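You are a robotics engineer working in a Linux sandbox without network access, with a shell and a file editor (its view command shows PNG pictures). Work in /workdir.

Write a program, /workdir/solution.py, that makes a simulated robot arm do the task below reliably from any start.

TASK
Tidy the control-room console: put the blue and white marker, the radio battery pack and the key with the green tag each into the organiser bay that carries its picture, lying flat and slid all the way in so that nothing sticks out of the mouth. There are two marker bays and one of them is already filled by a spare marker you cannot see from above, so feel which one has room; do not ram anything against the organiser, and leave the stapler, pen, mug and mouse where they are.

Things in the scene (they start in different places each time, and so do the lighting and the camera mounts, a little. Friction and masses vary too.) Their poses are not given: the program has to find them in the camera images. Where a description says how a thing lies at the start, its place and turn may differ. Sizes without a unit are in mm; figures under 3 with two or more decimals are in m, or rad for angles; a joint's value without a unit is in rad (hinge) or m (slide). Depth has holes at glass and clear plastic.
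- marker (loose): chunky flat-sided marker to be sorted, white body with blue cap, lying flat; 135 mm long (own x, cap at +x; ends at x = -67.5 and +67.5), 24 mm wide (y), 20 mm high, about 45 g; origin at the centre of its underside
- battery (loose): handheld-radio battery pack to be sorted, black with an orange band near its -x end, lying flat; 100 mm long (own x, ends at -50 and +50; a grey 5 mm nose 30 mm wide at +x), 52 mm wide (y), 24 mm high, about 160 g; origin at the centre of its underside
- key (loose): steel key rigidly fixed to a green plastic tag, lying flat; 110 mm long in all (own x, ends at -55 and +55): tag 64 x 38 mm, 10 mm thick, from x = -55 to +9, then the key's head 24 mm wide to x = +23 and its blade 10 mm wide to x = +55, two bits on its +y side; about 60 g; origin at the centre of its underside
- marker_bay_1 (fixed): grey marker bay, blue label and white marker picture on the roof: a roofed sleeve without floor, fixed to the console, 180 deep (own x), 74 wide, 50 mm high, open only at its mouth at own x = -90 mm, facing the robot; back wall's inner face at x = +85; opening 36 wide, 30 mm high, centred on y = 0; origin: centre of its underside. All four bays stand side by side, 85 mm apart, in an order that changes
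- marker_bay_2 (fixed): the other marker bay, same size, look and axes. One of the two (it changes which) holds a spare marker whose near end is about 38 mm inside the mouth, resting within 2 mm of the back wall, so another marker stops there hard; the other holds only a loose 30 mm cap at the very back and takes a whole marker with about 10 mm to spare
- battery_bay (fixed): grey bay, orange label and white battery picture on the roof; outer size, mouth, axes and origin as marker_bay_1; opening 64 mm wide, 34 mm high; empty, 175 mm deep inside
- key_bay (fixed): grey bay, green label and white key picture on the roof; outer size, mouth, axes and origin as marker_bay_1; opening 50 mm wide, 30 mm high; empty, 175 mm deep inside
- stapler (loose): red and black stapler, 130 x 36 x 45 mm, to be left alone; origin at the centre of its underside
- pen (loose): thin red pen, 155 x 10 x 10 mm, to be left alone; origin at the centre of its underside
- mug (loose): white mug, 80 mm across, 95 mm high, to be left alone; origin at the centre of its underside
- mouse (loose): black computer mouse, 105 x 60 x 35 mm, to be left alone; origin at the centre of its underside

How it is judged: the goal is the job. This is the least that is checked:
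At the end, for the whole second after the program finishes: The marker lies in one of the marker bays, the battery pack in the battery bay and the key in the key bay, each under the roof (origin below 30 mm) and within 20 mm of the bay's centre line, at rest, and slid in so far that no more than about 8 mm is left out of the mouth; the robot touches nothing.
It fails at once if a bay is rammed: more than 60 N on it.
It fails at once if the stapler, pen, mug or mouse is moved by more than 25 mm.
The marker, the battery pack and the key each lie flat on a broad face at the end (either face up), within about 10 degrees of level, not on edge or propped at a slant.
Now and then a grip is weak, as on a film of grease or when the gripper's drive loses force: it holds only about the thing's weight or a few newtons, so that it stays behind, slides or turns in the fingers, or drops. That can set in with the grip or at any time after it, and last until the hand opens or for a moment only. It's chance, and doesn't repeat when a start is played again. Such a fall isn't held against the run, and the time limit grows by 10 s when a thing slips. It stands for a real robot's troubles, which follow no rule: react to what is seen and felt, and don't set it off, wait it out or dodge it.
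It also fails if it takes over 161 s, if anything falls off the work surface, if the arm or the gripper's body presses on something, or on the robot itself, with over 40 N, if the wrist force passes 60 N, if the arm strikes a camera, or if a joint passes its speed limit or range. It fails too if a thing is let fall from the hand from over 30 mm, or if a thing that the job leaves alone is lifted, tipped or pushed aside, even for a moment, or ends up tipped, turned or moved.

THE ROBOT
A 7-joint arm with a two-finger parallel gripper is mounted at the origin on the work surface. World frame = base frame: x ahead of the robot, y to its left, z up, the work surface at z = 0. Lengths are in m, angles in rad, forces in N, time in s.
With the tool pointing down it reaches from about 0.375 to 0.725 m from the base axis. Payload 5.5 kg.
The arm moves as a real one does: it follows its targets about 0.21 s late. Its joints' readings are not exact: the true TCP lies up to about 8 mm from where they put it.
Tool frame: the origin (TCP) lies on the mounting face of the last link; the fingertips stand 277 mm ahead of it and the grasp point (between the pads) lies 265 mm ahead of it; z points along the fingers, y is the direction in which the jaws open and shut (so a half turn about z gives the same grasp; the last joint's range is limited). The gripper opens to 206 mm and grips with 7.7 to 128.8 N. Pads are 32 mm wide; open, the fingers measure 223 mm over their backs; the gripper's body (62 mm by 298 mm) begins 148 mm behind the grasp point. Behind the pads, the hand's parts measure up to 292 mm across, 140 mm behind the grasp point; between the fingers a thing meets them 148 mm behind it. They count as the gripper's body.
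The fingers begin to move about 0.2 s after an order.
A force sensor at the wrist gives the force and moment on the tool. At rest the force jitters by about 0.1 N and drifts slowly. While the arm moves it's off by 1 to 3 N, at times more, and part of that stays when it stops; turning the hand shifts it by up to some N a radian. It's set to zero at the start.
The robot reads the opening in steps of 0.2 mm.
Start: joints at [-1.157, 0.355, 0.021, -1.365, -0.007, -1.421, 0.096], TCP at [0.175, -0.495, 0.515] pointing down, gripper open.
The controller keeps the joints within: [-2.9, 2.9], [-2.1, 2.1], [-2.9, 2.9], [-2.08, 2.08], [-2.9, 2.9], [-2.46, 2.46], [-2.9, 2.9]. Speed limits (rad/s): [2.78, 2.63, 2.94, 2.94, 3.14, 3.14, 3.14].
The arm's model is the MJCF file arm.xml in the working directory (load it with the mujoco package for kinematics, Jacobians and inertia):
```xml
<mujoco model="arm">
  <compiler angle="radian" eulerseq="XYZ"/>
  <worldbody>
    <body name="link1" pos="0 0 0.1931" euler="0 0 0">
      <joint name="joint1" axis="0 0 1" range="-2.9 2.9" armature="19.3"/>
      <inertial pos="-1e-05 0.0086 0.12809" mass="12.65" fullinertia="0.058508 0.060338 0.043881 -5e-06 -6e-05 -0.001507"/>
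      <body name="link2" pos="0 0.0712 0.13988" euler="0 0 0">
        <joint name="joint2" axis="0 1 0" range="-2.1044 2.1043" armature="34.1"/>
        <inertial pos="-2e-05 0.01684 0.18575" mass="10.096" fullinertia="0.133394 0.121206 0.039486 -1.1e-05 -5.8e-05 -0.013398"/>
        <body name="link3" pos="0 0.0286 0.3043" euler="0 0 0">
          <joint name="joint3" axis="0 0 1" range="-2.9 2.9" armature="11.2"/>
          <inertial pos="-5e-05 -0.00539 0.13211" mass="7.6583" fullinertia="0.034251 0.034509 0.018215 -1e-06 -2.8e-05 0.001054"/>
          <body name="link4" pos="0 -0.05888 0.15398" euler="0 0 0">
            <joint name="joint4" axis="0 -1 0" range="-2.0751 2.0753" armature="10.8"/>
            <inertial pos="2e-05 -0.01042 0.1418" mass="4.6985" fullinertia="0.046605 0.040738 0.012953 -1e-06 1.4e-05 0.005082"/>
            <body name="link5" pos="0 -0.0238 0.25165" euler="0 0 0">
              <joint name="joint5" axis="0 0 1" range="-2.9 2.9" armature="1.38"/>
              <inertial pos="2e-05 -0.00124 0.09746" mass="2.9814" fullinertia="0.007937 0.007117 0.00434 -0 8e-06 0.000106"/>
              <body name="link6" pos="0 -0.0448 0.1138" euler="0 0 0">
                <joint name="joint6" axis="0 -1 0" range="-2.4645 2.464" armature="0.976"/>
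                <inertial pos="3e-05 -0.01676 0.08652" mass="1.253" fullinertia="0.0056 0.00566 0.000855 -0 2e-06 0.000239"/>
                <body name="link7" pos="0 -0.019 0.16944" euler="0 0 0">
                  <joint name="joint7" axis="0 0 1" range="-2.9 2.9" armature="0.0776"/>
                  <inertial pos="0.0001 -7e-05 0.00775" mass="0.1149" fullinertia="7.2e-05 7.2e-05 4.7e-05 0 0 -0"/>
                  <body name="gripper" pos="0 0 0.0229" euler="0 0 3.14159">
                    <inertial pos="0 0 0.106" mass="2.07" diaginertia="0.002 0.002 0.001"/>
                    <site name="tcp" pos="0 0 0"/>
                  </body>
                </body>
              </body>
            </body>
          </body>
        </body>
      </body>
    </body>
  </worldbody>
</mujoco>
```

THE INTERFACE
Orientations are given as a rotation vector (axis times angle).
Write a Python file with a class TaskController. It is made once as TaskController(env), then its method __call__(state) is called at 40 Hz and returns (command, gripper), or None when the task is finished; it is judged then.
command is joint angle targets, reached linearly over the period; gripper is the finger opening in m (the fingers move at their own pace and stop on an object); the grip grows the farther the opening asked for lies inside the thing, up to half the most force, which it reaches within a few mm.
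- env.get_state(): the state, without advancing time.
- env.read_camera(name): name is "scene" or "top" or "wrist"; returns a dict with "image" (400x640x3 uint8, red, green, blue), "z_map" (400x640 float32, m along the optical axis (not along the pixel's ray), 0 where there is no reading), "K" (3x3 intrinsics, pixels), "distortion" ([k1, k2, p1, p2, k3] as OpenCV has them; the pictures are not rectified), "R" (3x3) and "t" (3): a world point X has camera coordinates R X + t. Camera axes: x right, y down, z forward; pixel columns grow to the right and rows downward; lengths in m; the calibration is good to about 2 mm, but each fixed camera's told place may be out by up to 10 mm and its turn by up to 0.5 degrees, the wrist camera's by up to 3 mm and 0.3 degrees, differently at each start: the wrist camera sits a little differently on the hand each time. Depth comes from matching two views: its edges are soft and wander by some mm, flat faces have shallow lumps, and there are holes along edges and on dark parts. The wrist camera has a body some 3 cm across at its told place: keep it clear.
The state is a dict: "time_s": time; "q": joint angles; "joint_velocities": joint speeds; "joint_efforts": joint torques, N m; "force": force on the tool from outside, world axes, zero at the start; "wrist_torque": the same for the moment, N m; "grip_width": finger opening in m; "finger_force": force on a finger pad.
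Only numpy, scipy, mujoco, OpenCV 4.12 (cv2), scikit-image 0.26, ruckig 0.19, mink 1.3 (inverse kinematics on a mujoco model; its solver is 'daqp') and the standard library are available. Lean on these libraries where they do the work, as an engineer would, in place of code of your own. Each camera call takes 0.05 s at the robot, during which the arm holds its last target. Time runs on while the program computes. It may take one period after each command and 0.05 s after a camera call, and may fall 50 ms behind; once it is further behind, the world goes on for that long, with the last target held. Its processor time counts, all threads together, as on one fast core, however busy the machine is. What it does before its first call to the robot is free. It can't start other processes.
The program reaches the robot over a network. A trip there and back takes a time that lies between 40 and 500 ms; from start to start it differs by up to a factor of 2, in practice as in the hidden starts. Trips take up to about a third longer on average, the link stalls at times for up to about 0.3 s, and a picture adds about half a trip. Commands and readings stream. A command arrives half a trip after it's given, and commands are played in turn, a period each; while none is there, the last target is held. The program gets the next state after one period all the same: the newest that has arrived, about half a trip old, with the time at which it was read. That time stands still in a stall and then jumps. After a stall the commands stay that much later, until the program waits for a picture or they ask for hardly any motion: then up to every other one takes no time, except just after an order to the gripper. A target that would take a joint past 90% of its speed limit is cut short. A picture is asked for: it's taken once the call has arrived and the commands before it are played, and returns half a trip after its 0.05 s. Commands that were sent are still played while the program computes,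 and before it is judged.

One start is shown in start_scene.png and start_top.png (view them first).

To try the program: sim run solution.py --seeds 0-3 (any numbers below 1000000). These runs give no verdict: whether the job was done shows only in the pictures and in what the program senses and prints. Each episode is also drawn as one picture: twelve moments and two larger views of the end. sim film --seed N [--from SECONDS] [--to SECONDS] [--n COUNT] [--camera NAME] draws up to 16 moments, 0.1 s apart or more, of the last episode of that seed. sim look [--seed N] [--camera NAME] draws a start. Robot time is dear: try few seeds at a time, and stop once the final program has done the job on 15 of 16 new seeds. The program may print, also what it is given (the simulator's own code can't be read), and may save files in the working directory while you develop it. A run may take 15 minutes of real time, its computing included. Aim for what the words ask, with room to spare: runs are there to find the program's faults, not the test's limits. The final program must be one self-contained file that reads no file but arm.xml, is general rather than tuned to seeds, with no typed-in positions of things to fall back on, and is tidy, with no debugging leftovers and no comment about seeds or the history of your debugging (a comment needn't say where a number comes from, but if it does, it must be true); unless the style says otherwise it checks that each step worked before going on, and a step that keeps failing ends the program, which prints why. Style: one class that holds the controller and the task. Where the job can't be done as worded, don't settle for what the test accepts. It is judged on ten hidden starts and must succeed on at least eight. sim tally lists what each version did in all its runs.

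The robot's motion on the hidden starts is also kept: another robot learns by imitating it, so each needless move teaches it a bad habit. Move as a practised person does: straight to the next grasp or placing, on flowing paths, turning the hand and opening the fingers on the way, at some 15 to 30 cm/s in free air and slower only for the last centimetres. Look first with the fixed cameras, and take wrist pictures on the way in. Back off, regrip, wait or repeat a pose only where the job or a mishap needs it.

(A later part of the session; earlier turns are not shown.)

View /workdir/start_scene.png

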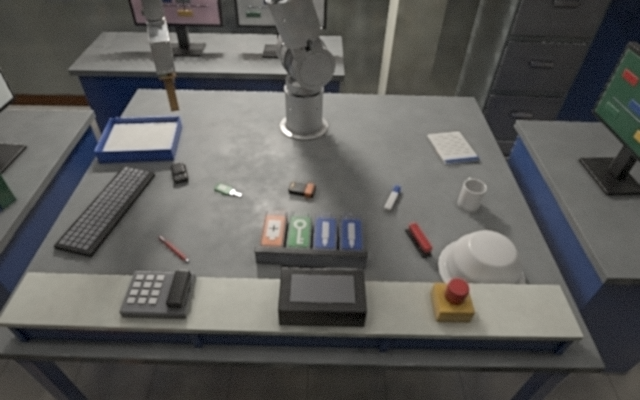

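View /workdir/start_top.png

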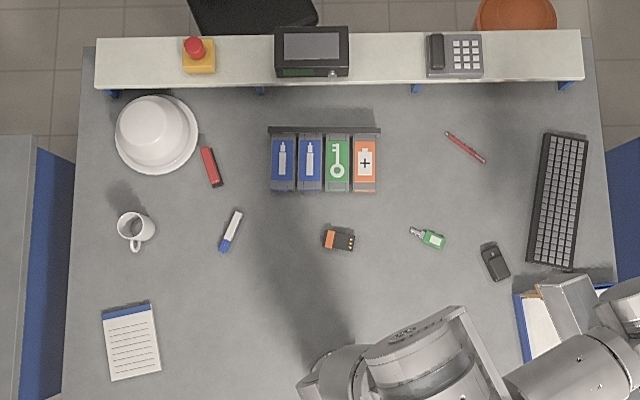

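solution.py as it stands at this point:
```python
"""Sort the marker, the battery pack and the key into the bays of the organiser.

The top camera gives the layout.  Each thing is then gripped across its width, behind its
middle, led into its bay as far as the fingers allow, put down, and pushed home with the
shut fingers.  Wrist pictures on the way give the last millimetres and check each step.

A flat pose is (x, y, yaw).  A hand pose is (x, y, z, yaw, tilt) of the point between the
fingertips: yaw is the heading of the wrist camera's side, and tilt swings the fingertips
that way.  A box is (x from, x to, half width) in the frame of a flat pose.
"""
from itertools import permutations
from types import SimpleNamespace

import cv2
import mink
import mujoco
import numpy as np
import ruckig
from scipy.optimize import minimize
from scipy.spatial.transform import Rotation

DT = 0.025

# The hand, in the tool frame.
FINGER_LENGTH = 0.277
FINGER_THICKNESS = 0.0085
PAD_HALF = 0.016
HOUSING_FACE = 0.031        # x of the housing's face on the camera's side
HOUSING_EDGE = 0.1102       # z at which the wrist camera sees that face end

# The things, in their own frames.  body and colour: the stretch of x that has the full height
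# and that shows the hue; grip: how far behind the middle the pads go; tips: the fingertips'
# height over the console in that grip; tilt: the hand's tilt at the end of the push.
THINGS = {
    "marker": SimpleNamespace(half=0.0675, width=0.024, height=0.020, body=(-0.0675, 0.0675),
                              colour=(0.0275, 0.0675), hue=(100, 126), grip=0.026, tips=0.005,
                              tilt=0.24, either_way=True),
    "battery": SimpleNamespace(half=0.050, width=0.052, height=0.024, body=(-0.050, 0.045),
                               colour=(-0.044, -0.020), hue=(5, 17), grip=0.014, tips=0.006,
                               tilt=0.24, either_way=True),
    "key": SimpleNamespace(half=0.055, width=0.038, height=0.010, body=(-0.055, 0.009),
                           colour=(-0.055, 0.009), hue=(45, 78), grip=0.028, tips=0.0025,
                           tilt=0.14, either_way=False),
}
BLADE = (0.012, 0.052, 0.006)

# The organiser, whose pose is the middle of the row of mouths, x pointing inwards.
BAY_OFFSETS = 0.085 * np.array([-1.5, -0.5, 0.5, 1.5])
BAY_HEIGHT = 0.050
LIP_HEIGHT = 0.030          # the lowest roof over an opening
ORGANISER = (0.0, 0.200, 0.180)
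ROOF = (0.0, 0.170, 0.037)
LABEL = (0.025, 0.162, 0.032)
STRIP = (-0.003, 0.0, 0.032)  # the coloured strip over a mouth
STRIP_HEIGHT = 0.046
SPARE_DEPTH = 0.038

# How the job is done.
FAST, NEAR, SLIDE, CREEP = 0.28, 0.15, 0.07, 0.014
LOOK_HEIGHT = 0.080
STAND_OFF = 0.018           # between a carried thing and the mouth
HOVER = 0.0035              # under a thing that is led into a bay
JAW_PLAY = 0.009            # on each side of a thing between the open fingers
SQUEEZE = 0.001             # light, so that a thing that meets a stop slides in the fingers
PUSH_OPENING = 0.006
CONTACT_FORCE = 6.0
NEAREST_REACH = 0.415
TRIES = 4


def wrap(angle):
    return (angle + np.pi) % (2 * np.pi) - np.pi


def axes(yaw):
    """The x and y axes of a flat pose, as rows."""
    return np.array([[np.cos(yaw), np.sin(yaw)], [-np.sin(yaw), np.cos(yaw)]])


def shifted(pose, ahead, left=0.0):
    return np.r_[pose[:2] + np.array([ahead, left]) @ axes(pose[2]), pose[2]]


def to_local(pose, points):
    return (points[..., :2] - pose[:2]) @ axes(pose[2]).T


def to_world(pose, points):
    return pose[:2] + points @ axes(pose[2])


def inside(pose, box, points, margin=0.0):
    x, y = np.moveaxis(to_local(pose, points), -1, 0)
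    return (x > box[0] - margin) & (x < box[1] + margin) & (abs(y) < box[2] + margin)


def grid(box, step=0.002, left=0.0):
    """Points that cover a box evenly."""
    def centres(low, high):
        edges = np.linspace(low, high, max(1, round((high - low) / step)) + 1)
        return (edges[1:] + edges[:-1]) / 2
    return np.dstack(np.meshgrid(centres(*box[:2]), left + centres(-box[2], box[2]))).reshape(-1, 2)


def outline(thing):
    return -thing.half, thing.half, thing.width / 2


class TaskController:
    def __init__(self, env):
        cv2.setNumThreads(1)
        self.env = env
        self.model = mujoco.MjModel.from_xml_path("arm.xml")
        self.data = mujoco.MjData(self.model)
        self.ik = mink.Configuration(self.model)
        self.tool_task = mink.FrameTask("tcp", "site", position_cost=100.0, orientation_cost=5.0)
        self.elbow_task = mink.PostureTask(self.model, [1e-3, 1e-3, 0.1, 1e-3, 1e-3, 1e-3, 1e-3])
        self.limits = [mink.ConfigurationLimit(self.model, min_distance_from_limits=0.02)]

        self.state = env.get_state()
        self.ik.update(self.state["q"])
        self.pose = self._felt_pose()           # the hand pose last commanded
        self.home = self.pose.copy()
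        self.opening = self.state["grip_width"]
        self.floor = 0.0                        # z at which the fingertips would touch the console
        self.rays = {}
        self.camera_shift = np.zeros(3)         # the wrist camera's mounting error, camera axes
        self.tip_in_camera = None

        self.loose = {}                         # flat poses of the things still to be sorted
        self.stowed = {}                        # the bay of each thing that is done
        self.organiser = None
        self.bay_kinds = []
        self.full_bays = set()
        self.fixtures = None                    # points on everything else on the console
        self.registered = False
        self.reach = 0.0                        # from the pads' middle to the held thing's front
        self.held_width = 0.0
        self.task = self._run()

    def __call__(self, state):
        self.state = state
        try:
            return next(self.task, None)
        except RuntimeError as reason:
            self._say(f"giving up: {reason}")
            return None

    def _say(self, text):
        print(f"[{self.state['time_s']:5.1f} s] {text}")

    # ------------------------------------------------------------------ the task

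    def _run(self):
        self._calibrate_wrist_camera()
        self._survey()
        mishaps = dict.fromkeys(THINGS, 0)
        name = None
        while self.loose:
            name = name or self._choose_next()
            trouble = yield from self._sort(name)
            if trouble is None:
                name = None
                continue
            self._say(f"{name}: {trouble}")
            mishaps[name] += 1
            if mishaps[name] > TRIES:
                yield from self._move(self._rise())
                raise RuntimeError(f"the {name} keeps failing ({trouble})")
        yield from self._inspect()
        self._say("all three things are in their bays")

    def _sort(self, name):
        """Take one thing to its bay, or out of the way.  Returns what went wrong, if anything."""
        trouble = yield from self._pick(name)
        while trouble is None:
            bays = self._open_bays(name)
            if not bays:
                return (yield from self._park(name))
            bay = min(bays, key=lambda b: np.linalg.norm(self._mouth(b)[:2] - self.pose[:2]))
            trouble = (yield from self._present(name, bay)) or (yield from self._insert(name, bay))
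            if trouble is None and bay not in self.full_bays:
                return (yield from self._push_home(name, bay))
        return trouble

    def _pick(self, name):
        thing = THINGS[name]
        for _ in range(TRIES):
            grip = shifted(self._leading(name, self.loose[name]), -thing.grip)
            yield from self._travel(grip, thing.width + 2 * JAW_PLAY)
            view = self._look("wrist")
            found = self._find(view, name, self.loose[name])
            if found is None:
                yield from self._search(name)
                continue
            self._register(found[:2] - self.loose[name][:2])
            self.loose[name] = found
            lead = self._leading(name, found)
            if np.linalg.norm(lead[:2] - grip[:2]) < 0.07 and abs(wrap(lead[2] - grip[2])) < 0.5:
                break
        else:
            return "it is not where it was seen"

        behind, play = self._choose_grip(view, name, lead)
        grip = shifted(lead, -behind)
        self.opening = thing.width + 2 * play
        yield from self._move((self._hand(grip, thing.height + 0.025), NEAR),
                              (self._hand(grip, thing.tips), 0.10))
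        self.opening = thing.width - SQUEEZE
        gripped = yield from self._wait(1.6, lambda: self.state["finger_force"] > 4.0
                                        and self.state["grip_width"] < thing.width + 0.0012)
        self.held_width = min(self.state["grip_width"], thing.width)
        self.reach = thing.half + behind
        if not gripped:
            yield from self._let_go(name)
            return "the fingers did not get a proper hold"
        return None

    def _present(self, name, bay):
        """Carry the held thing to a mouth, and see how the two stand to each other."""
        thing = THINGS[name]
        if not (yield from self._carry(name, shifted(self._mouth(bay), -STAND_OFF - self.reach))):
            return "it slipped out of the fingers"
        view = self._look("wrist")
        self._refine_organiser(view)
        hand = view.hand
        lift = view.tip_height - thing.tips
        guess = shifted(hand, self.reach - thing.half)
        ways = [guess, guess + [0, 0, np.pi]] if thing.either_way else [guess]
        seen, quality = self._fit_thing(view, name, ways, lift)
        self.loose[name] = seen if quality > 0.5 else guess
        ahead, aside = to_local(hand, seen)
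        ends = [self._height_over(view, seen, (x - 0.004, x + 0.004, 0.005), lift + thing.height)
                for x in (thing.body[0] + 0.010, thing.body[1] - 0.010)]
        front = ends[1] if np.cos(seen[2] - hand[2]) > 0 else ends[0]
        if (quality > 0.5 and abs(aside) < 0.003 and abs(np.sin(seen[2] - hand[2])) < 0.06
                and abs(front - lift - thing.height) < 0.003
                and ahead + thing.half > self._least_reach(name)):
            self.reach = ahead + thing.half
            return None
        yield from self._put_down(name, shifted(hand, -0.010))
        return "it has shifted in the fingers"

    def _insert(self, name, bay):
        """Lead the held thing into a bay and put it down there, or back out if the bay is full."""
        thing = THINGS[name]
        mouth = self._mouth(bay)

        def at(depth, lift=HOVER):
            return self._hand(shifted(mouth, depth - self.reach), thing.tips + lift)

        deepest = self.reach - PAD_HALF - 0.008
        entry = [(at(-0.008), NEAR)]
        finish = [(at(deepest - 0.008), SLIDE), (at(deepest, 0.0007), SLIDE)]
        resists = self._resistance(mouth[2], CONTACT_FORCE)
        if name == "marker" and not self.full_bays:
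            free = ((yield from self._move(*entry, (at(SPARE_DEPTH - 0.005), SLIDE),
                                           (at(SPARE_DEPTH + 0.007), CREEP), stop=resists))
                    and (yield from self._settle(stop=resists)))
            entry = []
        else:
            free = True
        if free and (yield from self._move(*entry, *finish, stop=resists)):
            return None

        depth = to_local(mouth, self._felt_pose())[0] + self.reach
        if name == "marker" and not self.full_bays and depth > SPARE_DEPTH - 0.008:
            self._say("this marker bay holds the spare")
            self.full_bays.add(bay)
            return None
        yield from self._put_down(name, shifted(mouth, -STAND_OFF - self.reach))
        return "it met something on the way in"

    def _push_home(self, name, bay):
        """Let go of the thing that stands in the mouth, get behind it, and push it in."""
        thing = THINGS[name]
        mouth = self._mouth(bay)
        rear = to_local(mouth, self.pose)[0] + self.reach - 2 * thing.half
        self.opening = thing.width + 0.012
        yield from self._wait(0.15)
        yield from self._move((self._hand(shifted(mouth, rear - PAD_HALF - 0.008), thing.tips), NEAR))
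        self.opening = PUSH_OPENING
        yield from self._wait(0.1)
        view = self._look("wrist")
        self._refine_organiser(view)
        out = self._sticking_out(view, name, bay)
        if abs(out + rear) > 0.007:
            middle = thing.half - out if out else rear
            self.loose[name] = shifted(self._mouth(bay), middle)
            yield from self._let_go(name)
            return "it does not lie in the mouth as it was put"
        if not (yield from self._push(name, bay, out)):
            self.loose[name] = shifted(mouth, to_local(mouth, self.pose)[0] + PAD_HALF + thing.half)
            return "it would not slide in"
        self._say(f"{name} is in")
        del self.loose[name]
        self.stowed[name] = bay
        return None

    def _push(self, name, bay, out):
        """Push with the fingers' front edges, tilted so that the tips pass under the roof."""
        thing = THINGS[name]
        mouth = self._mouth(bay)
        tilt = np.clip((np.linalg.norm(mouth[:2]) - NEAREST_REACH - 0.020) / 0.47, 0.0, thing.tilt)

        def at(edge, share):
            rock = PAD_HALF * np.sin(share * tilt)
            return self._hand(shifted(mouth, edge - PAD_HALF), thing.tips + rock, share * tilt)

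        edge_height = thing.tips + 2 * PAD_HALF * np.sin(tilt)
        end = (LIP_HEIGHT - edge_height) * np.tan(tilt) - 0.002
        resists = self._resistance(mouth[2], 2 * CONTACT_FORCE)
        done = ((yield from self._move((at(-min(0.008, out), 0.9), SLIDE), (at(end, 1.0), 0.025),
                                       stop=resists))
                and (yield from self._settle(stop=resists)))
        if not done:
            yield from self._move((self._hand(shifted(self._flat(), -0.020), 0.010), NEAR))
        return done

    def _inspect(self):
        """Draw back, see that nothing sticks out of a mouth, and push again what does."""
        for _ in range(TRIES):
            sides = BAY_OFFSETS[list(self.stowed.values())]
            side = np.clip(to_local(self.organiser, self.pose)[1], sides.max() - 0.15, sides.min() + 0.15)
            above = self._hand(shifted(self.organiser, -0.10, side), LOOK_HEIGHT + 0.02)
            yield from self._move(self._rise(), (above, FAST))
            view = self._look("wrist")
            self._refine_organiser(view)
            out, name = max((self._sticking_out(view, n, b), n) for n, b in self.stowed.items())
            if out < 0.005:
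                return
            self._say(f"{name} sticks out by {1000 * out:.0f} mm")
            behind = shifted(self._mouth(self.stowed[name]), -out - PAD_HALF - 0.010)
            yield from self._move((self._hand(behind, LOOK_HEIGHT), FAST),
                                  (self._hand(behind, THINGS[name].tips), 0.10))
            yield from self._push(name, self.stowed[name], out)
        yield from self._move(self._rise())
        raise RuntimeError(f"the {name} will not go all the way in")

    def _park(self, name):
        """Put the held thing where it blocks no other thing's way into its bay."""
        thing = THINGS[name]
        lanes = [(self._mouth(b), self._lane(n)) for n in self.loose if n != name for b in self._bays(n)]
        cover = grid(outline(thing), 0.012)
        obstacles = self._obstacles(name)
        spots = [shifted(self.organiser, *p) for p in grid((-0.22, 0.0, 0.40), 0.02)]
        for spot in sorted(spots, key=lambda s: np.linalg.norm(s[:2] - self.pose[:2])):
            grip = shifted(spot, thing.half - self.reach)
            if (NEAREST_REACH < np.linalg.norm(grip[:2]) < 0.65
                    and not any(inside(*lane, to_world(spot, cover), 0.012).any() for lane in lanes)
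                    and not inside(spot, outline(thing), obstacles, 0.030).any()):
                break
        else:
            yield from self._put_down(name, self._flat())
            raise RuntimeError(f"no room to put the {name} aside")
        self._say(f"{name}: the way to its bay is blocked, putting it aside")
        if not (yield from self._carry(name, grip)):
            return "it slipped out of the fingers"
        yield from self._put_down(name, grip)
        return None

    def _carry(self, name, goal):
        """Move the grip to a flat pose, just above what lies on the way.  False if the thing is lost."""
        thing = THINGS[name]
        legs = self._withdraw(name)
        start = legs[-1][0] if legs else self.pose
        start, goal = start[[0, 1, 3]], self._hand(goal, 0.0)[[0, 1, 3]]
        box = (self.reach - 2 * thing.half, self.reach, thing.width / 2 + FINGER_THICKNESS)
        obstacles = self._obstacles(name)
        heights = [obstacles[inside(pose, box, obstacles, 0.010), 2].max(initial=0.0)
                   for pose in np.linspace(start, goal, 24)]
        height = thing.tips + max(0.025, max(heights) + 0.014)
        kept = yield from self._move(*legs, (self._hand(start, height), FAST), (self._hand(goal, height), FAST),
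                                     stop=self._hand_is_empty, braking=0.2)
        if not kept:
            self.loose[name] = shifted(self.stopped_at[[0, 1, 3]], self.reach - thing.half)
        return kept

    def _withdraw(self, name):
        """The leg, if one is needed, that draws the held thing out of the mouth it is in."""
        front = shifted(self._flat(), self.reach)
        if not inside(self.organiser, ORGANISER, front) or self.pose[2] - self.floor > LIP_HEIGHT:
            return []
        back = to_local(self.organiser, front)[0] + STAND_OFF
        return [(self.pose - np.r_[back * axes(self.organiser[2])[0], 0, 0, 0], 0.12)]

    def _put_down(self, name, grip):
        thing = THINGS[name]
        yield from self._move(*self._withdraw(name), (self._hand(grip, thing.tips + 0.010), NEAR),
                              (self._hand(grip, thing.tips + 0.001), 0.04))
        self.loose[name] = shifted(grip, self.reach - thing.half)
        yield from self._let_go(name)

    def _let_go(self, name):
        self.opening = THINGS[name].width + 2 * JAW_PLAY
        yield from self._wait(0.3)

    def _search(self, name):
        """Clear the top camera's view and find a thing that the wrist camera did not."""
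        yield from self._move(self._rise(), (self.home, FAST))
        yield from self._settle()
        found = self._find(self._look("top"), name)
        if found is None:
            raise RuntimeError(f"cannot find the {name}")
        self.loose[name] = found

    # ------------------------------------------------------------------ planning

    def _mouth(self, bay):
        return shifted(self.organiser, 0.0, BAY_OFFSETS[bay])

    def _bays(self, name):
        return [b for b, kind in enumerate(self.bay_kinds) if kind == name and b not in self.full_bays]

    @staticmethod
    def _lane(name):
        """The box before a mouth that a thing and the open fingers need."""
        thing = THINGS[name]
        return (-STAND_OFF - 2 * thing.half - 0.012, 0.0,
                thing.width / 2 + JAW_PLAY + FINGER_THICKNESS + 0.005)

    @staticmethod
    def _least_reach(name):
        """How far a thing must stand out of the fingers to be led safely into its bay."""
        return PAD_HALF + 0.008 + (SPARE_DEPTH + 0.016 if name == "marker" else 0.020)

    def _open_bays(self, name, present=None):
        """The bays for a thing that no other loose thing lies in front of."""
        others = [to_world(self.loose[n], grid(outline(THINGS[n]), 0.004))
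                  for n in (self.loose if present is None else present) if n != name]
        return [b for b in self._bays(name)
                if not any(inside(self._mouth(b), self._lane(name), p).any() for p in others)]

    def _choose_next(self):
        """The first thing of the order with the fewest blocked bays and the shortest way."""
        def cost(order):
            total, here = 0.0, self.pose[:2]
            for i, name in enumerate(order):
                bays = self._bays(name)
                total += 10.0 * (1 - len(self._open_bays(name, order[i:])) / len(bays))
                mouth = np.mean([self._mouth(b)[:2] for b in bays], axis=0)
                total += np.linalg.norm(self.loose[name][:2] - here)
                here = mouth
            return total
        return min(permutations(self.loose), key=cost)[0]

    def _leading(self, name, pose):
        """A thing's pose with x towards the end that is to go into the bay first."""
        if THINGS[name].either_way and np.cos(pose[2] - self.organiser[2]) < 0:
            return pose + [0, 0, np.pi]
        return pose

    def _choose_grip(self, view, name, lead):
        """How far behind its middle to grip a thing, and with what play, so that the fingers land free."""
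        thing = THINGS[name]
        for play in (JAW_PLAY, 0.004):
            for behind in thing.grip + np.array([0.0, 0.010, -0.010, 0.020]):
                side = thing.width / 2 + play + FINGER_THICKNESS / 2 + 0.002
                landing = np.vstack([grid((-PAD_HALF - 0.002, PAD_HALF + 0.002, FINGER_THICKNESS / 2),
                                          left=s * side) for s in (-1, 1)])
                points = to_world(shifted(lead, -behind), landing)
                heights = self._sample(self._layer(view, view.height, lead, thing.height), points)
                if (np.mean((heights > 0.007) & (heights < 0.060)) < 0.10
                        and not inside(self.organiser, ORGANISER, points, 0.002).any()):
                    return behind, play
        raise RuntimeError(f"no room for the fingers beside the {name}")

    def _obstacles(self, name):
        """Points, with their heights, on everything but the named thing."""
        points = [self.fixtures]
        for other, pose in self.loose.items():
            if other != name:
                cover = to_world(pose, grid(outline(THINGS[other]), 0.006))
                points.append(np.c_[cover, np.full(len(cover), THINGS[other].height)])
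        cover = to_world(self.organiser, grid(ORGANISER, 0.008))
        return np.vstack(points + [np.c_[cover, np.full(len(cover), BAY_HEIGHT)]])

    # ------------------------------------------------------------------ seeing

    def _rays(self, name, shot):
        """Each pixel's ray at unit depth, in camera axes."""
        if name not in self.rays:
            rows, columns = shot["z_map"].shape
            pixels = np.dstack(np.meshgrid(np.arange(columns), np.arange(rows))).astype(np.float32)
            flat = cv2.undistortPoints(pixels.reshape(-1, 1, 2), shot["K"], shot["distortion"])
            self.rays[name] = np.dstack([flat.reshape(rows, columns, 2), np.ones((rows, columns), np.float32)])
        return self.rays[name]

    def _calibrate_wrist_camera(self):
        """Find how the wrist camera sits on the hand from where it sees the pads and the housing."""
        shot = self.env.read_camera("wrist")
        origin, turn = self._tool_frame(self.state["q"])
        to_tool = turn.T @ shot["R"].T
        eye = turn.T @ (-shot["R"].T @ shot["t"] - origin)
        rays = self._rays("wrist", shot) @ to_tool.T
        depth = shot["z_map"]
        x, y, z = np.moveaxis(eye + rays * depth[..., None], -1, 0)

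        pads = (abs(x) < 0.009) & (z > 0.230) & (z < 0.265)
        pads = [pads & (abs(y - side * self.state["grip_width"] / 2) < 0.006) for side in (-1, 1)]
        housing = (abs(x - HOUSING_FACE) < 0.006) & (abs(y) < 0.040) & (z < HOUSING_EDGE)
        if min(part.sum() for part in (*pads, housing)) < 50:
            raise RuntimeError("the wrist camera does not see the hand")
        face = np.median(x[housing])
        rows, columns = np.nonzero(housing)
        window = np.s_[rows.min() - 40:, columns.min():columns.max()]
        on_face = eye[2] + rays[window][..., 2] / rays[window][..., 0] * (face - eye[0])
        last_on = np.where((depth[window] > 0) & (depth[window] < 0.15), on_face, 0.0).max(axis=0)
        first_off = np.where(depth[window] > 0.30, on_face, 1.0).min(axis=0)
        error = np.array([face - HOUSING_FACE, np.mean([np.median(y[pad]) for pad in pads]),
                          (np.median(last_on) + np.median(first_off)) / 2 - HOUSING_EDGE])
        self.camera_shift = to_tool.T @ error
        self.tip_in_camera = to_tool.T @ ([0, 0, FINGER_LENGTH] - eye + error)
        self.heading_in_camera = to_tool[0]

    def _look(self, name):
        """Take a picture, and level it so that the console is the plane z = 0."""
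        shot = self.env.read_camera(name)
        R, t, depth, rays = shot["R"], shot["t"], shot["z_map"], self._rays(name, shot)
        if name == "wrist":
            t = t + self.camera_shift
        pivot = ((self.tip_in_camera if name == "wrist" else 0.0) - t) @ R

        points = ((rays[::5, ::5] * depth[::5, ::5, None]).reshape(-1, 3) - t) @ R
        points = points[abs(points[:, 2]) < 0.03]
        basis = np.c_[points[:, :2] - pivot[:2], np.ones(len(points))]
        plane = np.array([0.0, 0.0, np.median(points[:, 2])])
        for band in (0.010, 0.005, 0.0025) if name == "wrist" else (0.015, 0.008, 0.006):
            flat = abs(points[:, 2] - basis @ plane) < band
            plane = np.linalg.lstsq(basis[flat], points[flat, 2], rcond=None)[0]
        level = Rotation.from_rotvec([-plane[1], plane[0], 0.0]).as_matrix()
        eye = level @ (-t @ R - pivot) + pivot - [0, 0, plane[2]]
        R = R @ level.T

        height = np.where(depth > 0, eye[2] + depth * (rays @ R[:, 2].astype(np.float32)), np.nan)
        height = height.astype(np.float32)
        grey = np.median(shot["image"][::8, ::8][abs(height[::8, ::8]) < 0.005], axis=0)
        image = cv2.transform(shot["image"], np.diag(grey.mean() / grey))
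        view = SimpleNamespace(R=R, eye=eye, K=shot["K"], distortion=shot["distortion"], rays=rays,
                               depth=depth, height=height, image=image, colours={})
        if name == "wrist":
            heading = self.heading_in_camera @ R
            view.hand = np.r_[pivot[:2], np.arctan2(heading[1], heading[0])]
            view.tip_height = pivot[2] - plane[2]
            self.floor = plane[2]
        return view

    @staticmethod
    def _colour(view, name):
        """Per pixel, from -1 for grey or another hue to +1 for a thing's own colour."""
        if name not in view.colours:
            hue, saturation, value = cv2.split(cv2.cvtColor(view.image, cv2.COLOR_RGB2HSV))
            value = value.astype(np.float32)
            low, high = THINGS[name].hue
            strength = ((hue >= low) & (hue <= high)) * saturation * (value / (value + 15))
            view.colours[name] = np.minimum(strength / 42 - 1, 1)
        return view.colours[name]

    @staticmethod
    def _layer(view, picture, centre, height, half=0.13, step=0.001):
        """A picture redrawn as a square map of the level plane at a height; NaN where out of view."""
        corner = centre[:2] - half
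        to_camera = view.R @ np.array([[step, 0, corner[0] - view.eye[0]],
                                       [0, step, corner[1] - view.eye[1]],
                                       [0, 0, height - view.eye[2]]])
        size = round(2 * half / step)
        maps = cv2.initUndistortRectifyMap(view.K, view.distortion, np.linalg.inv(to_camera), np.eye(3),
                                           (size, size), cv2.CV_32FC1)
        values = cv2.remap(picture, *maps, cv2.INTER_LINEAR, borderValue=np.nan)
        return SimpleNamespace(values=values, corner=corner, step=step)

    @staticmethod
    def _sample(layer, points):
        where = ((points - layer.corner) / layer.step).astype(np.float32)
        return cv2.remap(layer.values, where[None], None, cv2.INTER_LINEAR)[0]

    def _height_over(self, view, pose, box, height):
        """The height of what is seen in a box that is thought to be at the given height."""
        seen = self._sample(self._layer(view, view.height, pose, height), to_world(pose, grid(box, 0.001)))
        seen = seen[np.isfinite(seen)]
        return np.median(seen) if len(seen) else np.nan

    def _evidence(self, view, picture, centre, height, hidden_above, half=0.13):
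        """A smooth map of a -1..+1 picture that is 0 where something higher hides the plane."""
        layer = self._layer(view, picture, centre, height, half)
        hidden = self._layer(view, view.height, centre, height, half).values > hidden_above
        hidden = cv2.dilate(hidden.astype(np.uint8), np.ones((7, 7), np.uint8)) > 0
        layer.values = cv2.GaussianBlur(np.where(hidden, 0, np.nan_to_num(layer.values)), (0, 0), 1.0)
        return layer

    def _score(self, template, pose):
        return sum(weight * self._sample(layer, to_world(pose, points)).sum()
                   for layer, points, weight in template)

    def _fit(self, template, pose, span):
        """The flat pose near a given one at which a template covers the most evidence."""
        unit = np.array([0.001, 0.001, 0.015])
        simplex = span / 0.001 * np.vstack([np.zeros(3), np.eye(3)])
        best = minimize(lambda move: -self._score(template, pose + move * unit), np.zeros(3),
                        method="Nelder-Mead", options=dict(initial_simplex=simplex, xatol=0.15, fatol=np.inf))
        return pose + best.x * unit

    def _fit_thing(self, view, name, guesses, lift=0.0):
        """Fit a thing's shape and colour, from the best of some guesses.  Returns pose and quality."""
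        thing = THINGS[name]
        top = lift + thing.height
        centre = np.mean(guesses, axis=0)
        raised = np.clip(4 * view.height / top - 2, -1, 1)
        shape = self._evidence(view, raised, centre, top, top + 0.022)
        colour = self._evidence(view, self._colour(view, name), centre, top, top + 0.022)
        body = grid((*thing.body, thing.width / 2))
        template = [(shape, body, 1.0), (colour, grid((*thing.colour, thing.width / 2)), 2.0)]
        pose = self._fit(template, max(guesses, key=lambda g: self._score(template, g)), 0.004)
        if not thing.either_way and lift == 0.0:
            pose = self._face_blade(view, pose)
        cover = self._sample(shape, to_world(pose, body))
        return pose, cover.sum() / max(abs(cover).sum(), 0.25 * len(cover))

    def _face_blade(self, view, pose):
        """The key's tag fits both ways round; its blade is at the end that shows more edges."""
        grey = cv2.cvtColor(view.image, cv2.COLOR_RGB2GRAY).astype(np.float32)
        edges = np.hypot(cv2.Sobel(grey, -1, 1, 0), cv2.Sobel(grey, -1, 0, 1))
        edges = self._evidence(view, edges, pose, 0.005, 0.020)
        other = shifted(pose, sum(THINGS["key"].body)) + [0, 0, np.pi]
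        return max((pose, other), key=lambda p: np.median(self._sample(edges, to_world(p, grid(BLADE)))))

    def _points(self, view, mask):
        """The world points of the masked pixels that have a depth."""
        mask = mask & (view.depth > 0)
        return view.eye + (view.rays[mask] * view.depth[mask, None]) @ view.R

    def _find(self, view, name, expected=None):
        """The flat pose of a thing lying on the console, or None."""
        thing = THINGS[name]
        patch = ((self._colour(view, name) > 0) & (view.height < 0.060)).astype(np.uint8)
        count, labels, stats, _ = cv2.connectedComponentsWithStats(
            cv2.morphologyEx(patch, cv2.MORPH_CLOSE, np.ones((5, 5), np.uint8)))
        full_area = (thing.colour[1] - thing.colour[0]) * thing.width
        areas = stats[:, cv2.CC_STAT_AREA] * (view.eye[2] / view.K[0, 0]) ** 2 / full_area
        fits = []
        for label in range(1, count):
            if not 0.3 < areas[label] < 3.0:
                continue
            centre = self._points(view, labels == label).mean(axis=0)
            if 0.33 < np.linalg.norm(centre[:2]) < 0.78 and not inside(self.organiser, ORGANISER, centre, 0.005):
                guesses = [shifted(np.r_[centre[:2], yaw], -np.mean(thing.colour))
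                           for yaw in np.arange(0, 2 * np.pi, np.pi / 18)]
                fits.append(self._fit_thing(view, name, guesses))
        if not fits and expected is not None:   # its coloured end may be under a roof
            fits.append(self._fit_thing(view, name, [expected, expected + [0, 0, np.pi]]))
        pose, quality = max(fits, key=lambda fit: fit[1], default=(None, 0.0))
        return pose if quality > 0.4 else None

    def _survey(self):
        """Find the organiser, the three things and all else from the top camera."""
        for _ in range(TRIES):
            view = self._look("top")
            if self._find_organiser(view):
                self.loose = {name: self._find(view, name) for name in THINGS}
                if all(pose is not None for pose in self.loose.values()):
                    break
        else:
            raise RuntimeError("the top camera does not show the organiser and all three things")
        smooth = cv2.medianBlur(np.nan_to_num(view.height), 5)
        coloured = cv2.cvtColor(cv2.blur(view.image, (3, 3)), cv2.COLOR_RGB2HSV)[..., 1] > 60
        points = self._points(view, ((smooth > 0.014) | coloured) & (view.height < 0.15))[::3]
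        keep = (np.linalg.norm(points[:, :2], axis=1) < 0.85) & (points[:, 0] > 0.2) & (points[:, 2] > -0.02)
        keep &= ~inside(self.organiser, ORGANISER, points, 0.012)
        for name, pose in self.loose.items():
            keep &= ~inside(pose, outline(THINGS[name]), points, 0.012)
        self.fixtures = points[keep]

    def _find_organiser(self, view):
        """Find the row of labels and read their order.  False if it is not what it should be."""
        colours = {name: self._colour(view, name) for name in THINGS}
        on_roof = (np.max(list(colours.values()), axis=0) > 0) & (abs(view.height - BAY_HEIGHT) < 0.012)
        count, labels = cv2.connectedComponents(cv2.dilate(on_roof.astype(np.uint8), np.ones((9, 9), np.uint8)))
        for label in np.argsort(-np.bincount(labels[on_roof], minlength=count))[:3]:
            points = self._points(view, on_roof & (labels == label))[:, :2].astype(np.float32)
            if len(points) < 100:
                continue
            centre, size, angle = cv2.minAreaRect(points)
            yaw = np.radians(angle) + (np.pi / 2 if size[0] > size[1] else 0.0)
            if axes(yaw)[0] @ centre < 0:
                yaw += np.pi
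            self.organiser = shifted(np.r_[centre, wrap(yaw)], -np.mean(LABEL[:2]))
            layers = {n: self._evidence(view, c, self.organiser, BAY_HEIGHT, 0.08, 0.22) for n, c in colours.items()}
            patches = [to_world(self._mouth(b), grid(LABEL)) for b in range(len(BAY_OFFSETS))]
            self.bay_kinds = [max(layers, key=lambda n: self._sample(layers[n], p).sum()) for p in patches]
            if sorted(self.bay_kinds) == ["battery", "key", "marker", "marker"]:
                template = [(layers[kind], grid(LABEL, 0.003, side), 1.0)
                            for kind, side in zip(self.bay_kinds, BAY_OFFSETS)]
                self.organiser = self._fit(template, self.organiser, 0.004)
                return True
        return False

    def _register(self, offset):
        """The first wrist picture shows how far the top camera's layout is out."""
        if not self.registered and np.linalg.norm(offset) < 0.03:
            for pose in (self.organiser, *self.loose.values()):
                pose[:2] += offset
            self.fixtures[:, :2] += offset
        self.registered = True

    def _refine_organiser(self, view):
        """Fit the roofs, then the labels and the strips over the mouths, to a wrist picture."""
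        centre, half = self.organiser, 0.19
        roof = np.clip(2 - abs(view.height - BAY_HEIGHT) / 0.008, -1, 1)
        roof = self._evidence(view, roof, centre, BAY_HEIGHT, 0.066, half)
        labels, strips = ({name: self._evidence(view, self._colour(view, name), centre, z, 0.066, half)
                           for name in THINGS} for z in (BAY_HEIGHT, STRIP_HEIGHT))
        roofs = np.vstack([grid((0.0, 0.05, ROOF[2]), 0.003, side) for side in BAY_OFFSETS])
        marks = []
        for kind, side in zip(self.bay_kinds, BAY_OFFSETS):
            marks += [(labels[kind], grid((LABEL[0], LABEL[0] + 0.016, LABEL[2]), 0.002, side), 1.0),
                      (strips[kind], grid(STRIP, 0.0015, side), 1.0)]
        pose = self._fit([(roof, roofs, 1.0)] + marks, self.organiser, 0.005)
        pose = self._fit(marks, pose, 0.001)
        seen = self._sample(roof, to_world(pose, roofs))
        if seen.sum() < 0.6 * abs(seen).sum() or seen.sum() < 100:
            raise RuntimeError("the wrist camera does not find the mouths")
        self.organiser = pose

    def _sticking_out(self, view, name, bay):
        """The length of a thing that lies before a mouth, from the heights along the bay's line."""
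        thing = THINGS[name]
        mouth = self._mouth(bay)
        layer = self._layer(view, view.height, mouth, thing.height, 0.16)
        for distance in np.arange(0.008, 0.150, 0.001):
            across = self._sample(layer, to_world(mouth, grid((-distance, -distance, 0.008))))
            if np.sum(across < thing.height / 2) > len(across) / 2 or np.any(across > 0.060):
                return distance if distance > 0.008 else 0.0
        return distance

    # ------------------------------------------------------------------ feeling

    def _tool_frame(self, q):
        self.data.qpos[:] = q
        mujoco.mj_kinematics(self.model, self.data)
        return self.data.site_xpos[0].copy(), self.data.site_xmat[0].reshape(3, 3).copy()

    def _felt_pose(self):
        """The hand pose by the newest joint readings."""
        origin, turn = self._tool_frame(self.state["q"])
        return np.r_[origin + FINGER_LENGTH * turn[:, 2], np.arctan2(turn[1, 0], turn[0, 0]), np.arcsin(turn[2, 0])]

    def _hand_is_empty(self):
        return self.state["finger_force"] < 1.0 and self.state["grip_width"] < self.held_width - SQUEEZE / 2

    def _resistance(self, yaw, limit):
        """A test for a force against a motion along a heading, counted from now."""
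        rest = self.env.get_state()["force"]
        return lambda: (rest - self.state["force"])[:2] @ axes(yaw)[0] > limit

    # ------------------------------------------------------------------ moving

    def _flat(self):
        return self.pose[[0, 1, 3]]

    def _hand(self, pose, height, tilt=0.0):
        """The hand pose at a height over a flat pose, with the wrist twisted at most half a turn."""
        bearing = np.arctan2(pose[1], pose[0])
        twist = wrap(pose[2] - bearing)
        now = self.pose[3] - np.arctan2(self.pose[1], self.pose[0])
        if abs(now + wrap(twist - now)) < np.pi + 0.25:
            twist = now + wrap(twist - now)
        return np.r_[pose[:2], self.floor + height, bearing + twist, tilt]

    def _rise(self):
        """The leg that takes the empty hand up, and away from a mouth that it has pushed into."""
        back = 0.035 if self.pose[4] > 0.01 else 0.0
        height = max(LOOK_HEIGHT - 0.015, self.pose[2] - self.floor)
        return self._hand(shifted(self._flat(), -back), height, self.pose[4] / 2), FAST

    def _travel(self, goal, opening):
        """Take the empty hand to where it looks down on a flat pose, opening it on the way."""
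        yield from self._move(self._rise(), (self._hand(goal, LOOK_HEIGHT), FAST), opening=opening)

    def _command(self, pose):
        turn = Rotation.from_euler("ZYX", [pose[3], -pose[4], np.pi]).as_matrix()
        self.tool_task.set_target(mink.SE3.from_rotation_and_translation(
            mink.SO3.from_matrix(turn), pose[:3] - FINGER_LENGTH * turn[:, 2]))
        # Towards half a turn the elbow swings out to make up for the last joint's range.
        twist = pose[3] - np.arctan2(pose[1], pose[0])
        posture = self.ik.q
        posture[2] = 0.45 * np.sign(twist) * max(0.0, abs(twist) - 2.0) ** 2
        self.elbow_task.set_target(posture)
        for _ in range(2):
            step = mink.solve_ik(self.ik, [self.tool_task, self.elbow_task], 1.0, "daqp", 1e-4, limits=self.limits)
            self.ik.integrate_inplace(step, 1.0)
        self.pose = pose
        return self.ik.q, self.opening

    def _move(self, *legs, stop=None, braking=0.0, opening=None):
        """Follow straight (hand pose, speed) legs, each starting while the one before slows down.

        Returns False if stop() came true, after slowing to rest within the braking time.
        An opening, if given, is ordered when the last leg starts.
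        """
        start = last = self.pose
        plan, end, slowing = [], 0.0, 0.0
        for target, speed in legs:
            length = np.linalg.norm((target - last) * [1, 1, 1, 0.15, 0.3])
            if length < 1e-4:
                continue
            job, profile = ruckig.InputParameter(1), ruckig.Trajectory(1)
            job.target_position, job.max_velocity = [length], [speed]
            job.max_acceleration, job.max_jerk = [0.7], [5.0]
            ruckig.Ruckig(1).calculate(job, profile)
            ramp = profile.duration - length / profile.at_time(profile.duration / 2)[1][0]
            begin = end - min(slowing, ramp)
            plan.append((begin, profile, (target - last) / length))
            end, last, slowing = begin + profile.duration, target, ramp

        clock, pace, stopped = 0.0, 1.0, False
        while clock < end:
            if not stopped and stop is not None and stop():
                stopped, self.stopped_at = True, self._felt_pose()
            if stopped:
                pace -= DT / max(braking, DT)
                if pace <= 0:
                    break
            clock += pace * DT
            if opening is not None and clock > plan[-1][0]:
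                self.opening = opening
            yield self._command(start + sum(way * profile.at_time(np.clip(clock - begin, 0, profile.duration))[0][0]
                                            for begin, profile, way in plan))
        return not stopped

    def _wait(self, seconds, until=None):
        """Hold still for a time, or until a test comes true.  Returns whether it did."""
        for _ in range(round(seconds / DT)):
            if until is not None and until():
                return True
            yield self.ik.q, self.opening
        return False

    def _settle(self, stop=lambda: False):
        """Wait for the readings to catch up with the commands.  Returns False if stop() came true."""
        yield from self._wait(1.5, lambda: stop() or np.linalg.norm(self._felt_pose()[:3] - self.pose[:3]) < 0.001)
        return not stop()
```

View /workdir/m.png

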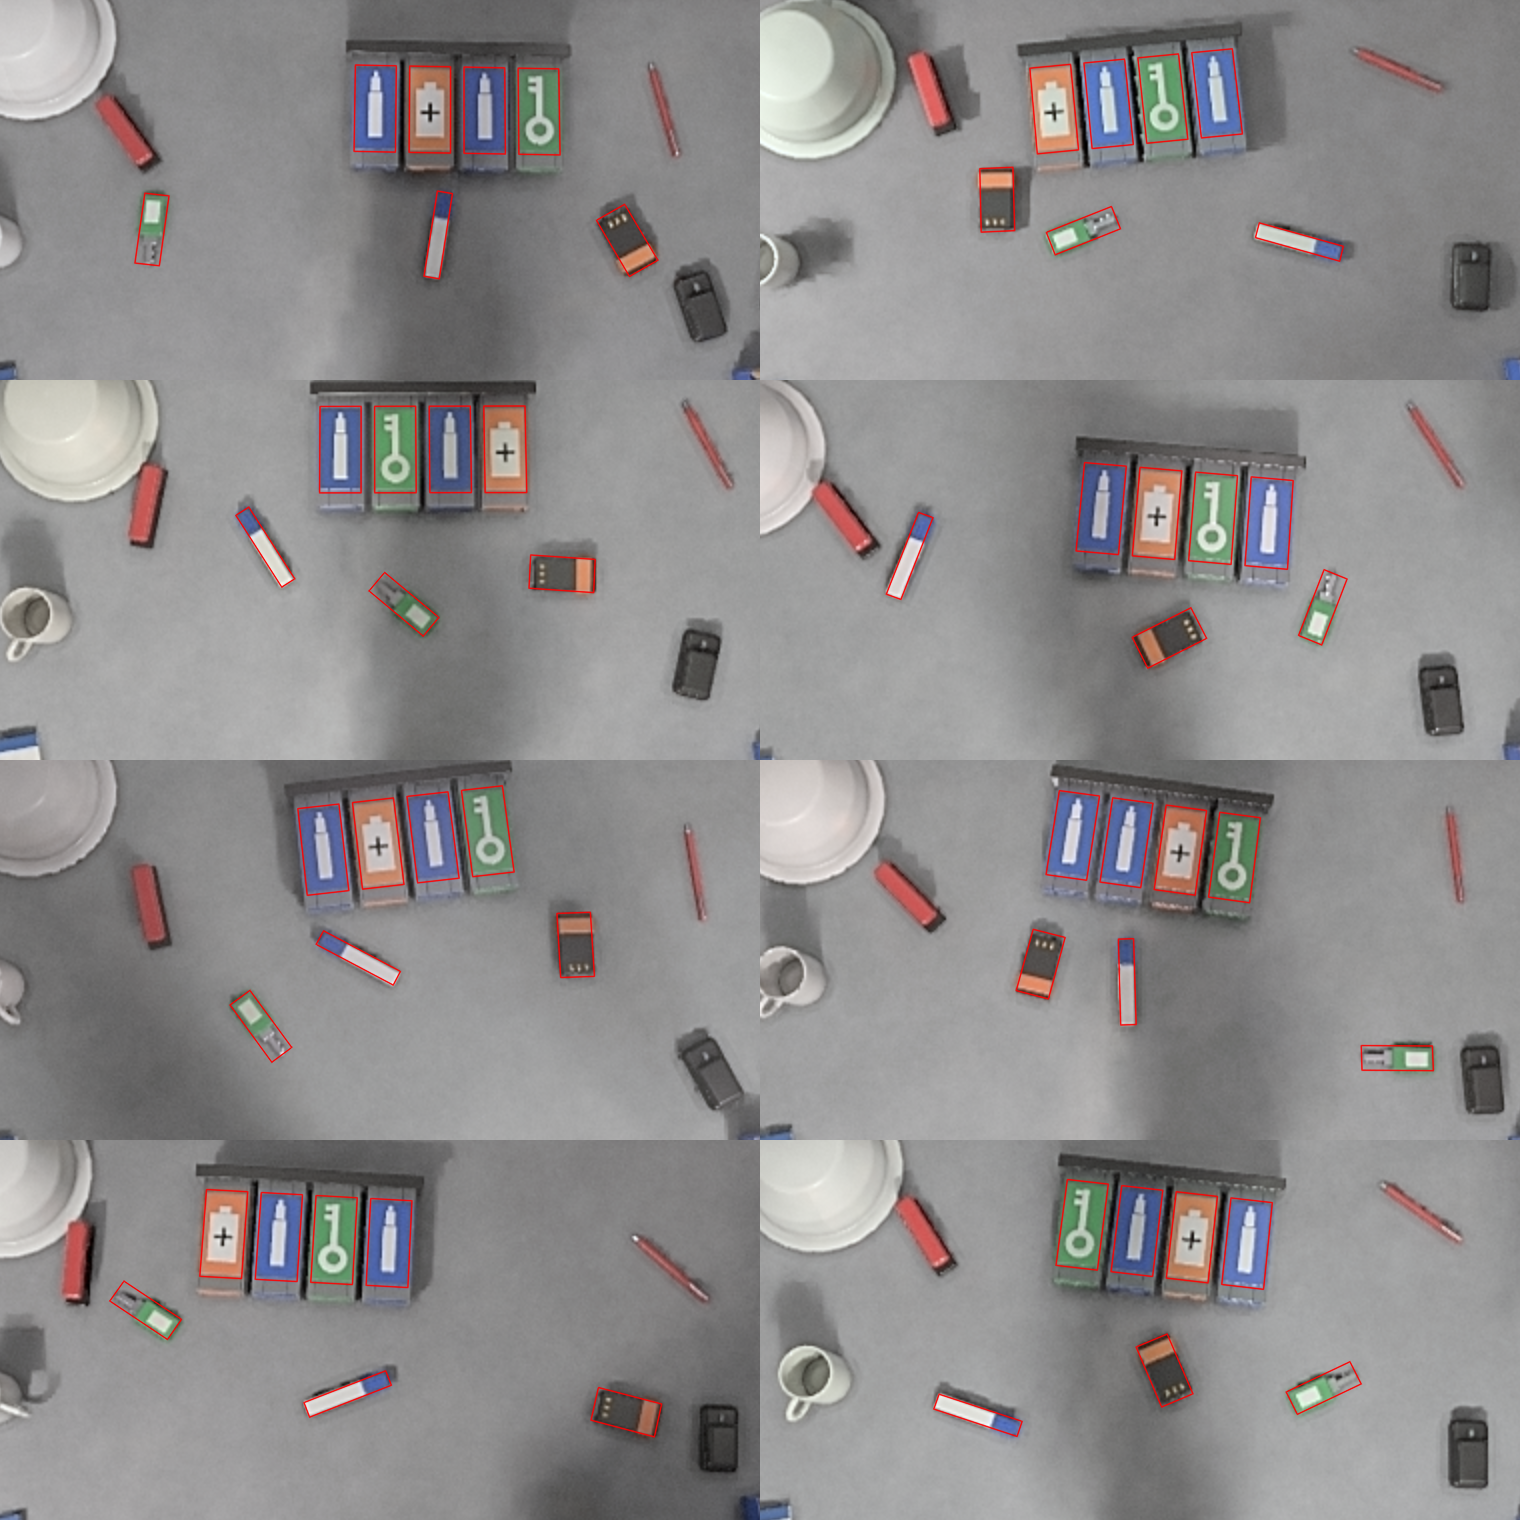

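```bash
cd /workdir; python - <<'E'
s=open('solution.py').read()
s=s.replace("return pose if quality > 0.4 else None","return pose if quality > (-0.3 if expected is None else 0.4) else None")
s=s.replace('''"""The flat pose of a thing lying on the console, or None."""''','''"""The flat pose of a thing lying on the console, or None.

        A close look at where it is expected must show its shape well; the top camera's depth
        is too lumpy for that.
        """''')
open('solution.py','w').write(s)
E
cat > devtail.py <<'E'

import pickle,os
Base=TaskController
class TaskController(Base):
    def __init__(s,env):
        s.log=[];s.pics=[];s.tag='';s.notes=[]
        class W:
            def get_state(_): return env.get_state()
            def read_camera(_,n):
                c=env.read_camera(n);s.pics.append((n,s.tag,c,len(s.log)));return c
        super().__init__(W())
    def __call__(s,st):
        r=super().__call__(st)
        s.log.append((st,s.pose.copy(),s.opening,s.tag,s.floor))
        if r is None:
            os.makedirs('logs',exist_ok=True);f=f'logs/{abs(s.pics[1][2]["t"][0]):.5f}.pkl';print(f)
            pickle.dump((s.log,s.pics,s.camera_shift,s.tip_in_camera),open(f,'wb'))
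            for t in dict.fromkeys(l[3] for l in s.log):
                F=np.array([l[0]['force'] for l in s.log if l[3]==t]);ff=max(l[0]['finger_force'] for l in s.log if l[3]==t)
                if np.abs(F).max()>5: print('  force',t,F[np.abs(F).argmax(0),[0,1,2]].round(1),'finger',round(ff,1))
        return r
    def _fit_thing(s,v,n,g,lift=0.):
        r=super()._fit_thing(v,n,g,lift)
        if lift: print('  held',n,'reach',round(s.reach*1e3,1),'->',(to_local(v.hand,r[0])*1e3+[THINGS[n].half*1e3,0]).round(1),'yaw',round(wrap(r[0][2]-v.hand[2]),3),'q',round(float(r[1]),2),'lift',round(lift,4),'ff',round(s.state['finger_force'],1),s.state['grip_width'])
        return r
    def _height_over(s,v,p,b,h):
        r=super()._height_over(v,p,b,h);s.notes.append(round(float(r-h)*1e3,1));return r
    def _refine_organiser(s,v):
        o=s.organiser.copy();super()._refine_organiser(v);print('  org',s.tag,((s.organiser-o)*1e3).round(1),'floor',round(s.floor*1e3,1),s.notes);s.notes=[]
    def _sticking_out(s,v,n,b):
        r=super()._sticking_out(v,n,b);print('  out',n,round(r*1e3,1),'expected',round(2e3*THINGS[n].half-PAD_HALF*1e3-8,1),round(-(to_local(s._mouth(b),s.pose)[0]+PAD_HALF+.008)*1e3,1));return r
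def _tagged(n):
    def f(s,*a):
        old=s.tag;s.tag=n+' '+' '.join(str(x) for x in a if isinstance(x,(str,int)))
        r=yield from getattr(Base,n)(s,*a)
        s.tag=old;return r
    return f
for _n in ('_pick','_present','_insert','_push_home','_push','_inspect','_park','_put_down'): setattr(TaskController,_n,_tagged(_n))
E
cat solution.py devtail.py > dev.py; sim run dev.py --seeds 0-2
```

```text
seed 0: ran (56.02 s, 0.06 s of it while the program computed)
  peaks (forces smoothed over 0.04 s; joint_speed as a share of its limit): {'wrist_N': 23.97, 'joint_speed': 0.51}
  printed:
      org _present battery 2 [ 1.9  0.8 10.1] floor -3.9 []
      held battery reach 64.0 -> [64.1  0.1] yaw 0.002 q 0.99 lift 0.0285 ff 36.6 0.051906
      org _push_home battery 2 [-0.3 -0.2 -0.4] floor -3.9 [-1.0, -0.4]
      out battery 64.0 expected 76.0 59.7
    [ 15.4 s] battery is in
      org _present marker 3 [ 0.4 -0.4  2.1] floor -3.8 []
      held marker reach 93.5 -> [93.2  0.6] yaw -0.004 q 0.97 lift 0.064 ff 35.5 0.023843
      org _push_home marker 3 [-0.1 -0.3 -1.9] floor -4.1 [-1.1, -0.9]
      out marker 66.0 expected 111.0 66.0
    [ 32.3 s] marker is in
      org _present key 1 [0.2 1.6 0.1] floor -3.7 []
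      held key reach 83.0 -> [82.8  0.7] yaw 0.01 q 1.0 lift 0.0635 ff 29.6 0.037769000000000004
    [ 41.2 s] key: it has shifted in the fingers
      org _present key 1 [-0.6 -0.4  1.2] floor -3.7 [-2.2, -8.5]
      held key reach 83.0 -> [82.3  0.6] yaw 0.007 q 1.0 lift 0.0262 ff 30.2 0.037769000000000004
      org _push_home key 1 [-0.1 -0.1 -0.1] floor -4.0 [-0.7, -0.7]
      out key 53.0 expected 86.0 51.6
    [ 52.4 s] key is in
      org _inspect  [ 1.1  0.4 -0.4] floor -3.7 []
      out battery 0.0 expected 76.0 77.0
      out marker 0.0 expected 111.0 77.0
      out key 0.0 expected 86.0 77.0
    [ 53.6 s] all three things are in their bays
    logs/0.06274.pkl
      force _present battery 2 [-2.2 -1.  13.9] finger 36.8
      force _present marker 3 [-3.5 -3.1  9.8] finger 35.6
      force _pick key [-7.  -2.5 30.5] finger 26.7
      force _present key 1 [-3.3 -2.5 19.3] finger 30.1
seed 1: ran (35.24 s, 0.05 s of it while the program computed)
  peaks (forces smoothed over 0.04 s; joint_speed as a share of its limit): {'wrist_N': 9.98, 'joint_speed': 0.56}
  printed:
      org _present key 1 [1.7 0.8 1.8] floor -4.0 []
      held key reach 83.0 -> [84. -0.] yaw -0.014 q 0.99 lift 0.0273 ff 29.1 0.037769000000000004
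      org _push_home key 1 [-0.1 -0.3  0.3] floor -4.3 [-1.0, -1.3]
      out key 53.0 expected 86.0 49.9
    [ 16.2 s] key is in
      org _present battery 3 [ 0.8 -0.3  0.7] floor -4.2 []
      held battery reach 64.0 -> [63.2  0.2] yaw -3.141 q 0.98 lift 0.0647 ff 36.5 0.051906
      org _push_home battery 3 [-0.3 -0.5  2.9] floor -4.3 [-1.0, -0.8]
      out battery 59.0 expected 76.0 60.1
    [ 29.6 s] battery is in
    [ 32.6 s] giving up: no room for the fingers beside the marker
    logs/0.08945.pkl
      force _present key 1 [1.8 1.6 9.9] finger 29.2
      force _present battery 3 [ 3.5  2.4 10.1] finger 36.5
seed 2: ran (49.1 s, 0.06 s of it while the program computed)
  peaks (forces smoothed over 0.04 s; joint_speed as a share of its limit): {'wrist_N': 13.77, 'joint_speed': 0.35}
  printed:
      org _present marker 1 [ 3.  -1.1  1.9] floor -4.1 []
      held marker reach 93.5 -> [91.9  0.2] yaw -0.008 q 0.97 lift 0.0287 ff 35.5 0.023843
      org _push_home marker 1 [ 0.   0.4 -1.6] floor -4.4 [-1.4, -0.4]
      out marker 67.0 expected 111.0 67.0
    [ 16.6 s] marker is in
      org _present battery 2 [-0.1  0.4 -1.1] floor -4.3 []
      held battery reach 64.0 -> [64.3 -0.1] yaw 0.006 q 0.99 lift 0.0257 ff 36.5 0.051906
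      org _push_home battery 2 [-0.2 -0.6  0.8] floor -4.3 [-0.9, -1.1]
      out battery 62.0 expected 76.0 59.4
    [ 29.7 s] battery is in
      org _present key 0 [0.8 0.2 1.5] floor -4.5 []
      held key reach 83.0 -> [84.   0.3] yaw 0.01 q 0.99 lift 0.0274 ff 29.9 0.037769000000000004
      org _push_home key 0 [-0.3  0.5 -1.7] floor -4.8 [-1.2, -0.4]
      out key 51.0 expected 86.0 49.5
    [ 45.7 s] key is in
      org _inspect  [0.8 0.4 1.5] floor -4.4 []
      out marker 0.0 expected 111.0 77.0
      out battery 0.0 expected 76.0 77.0
      out key 0.0 expected 86.0 77.0
    [ 46.9 s] all three things are in their bays
    logs/0.05201.pkl
      force _present marker 1 [ 2.8  2.1 13.8] finger 35.6
      force _present battery 2 [-1.7  2.6 10.7] finger 36.9
      force _push_home battery 2 [-1.8  0.7  6.8] finger 36.6
      force _present key 0 [-2.3  2.6  8.7] finger 30.0
seed 0 drawn, picture: /workdir/pics/film_14_0.png
seed 1 drawn, picture: /workdir/pics/film_14_1.png
seed 2 drawn, picture: /workdir/pics/film_14_2.png
3 run
```

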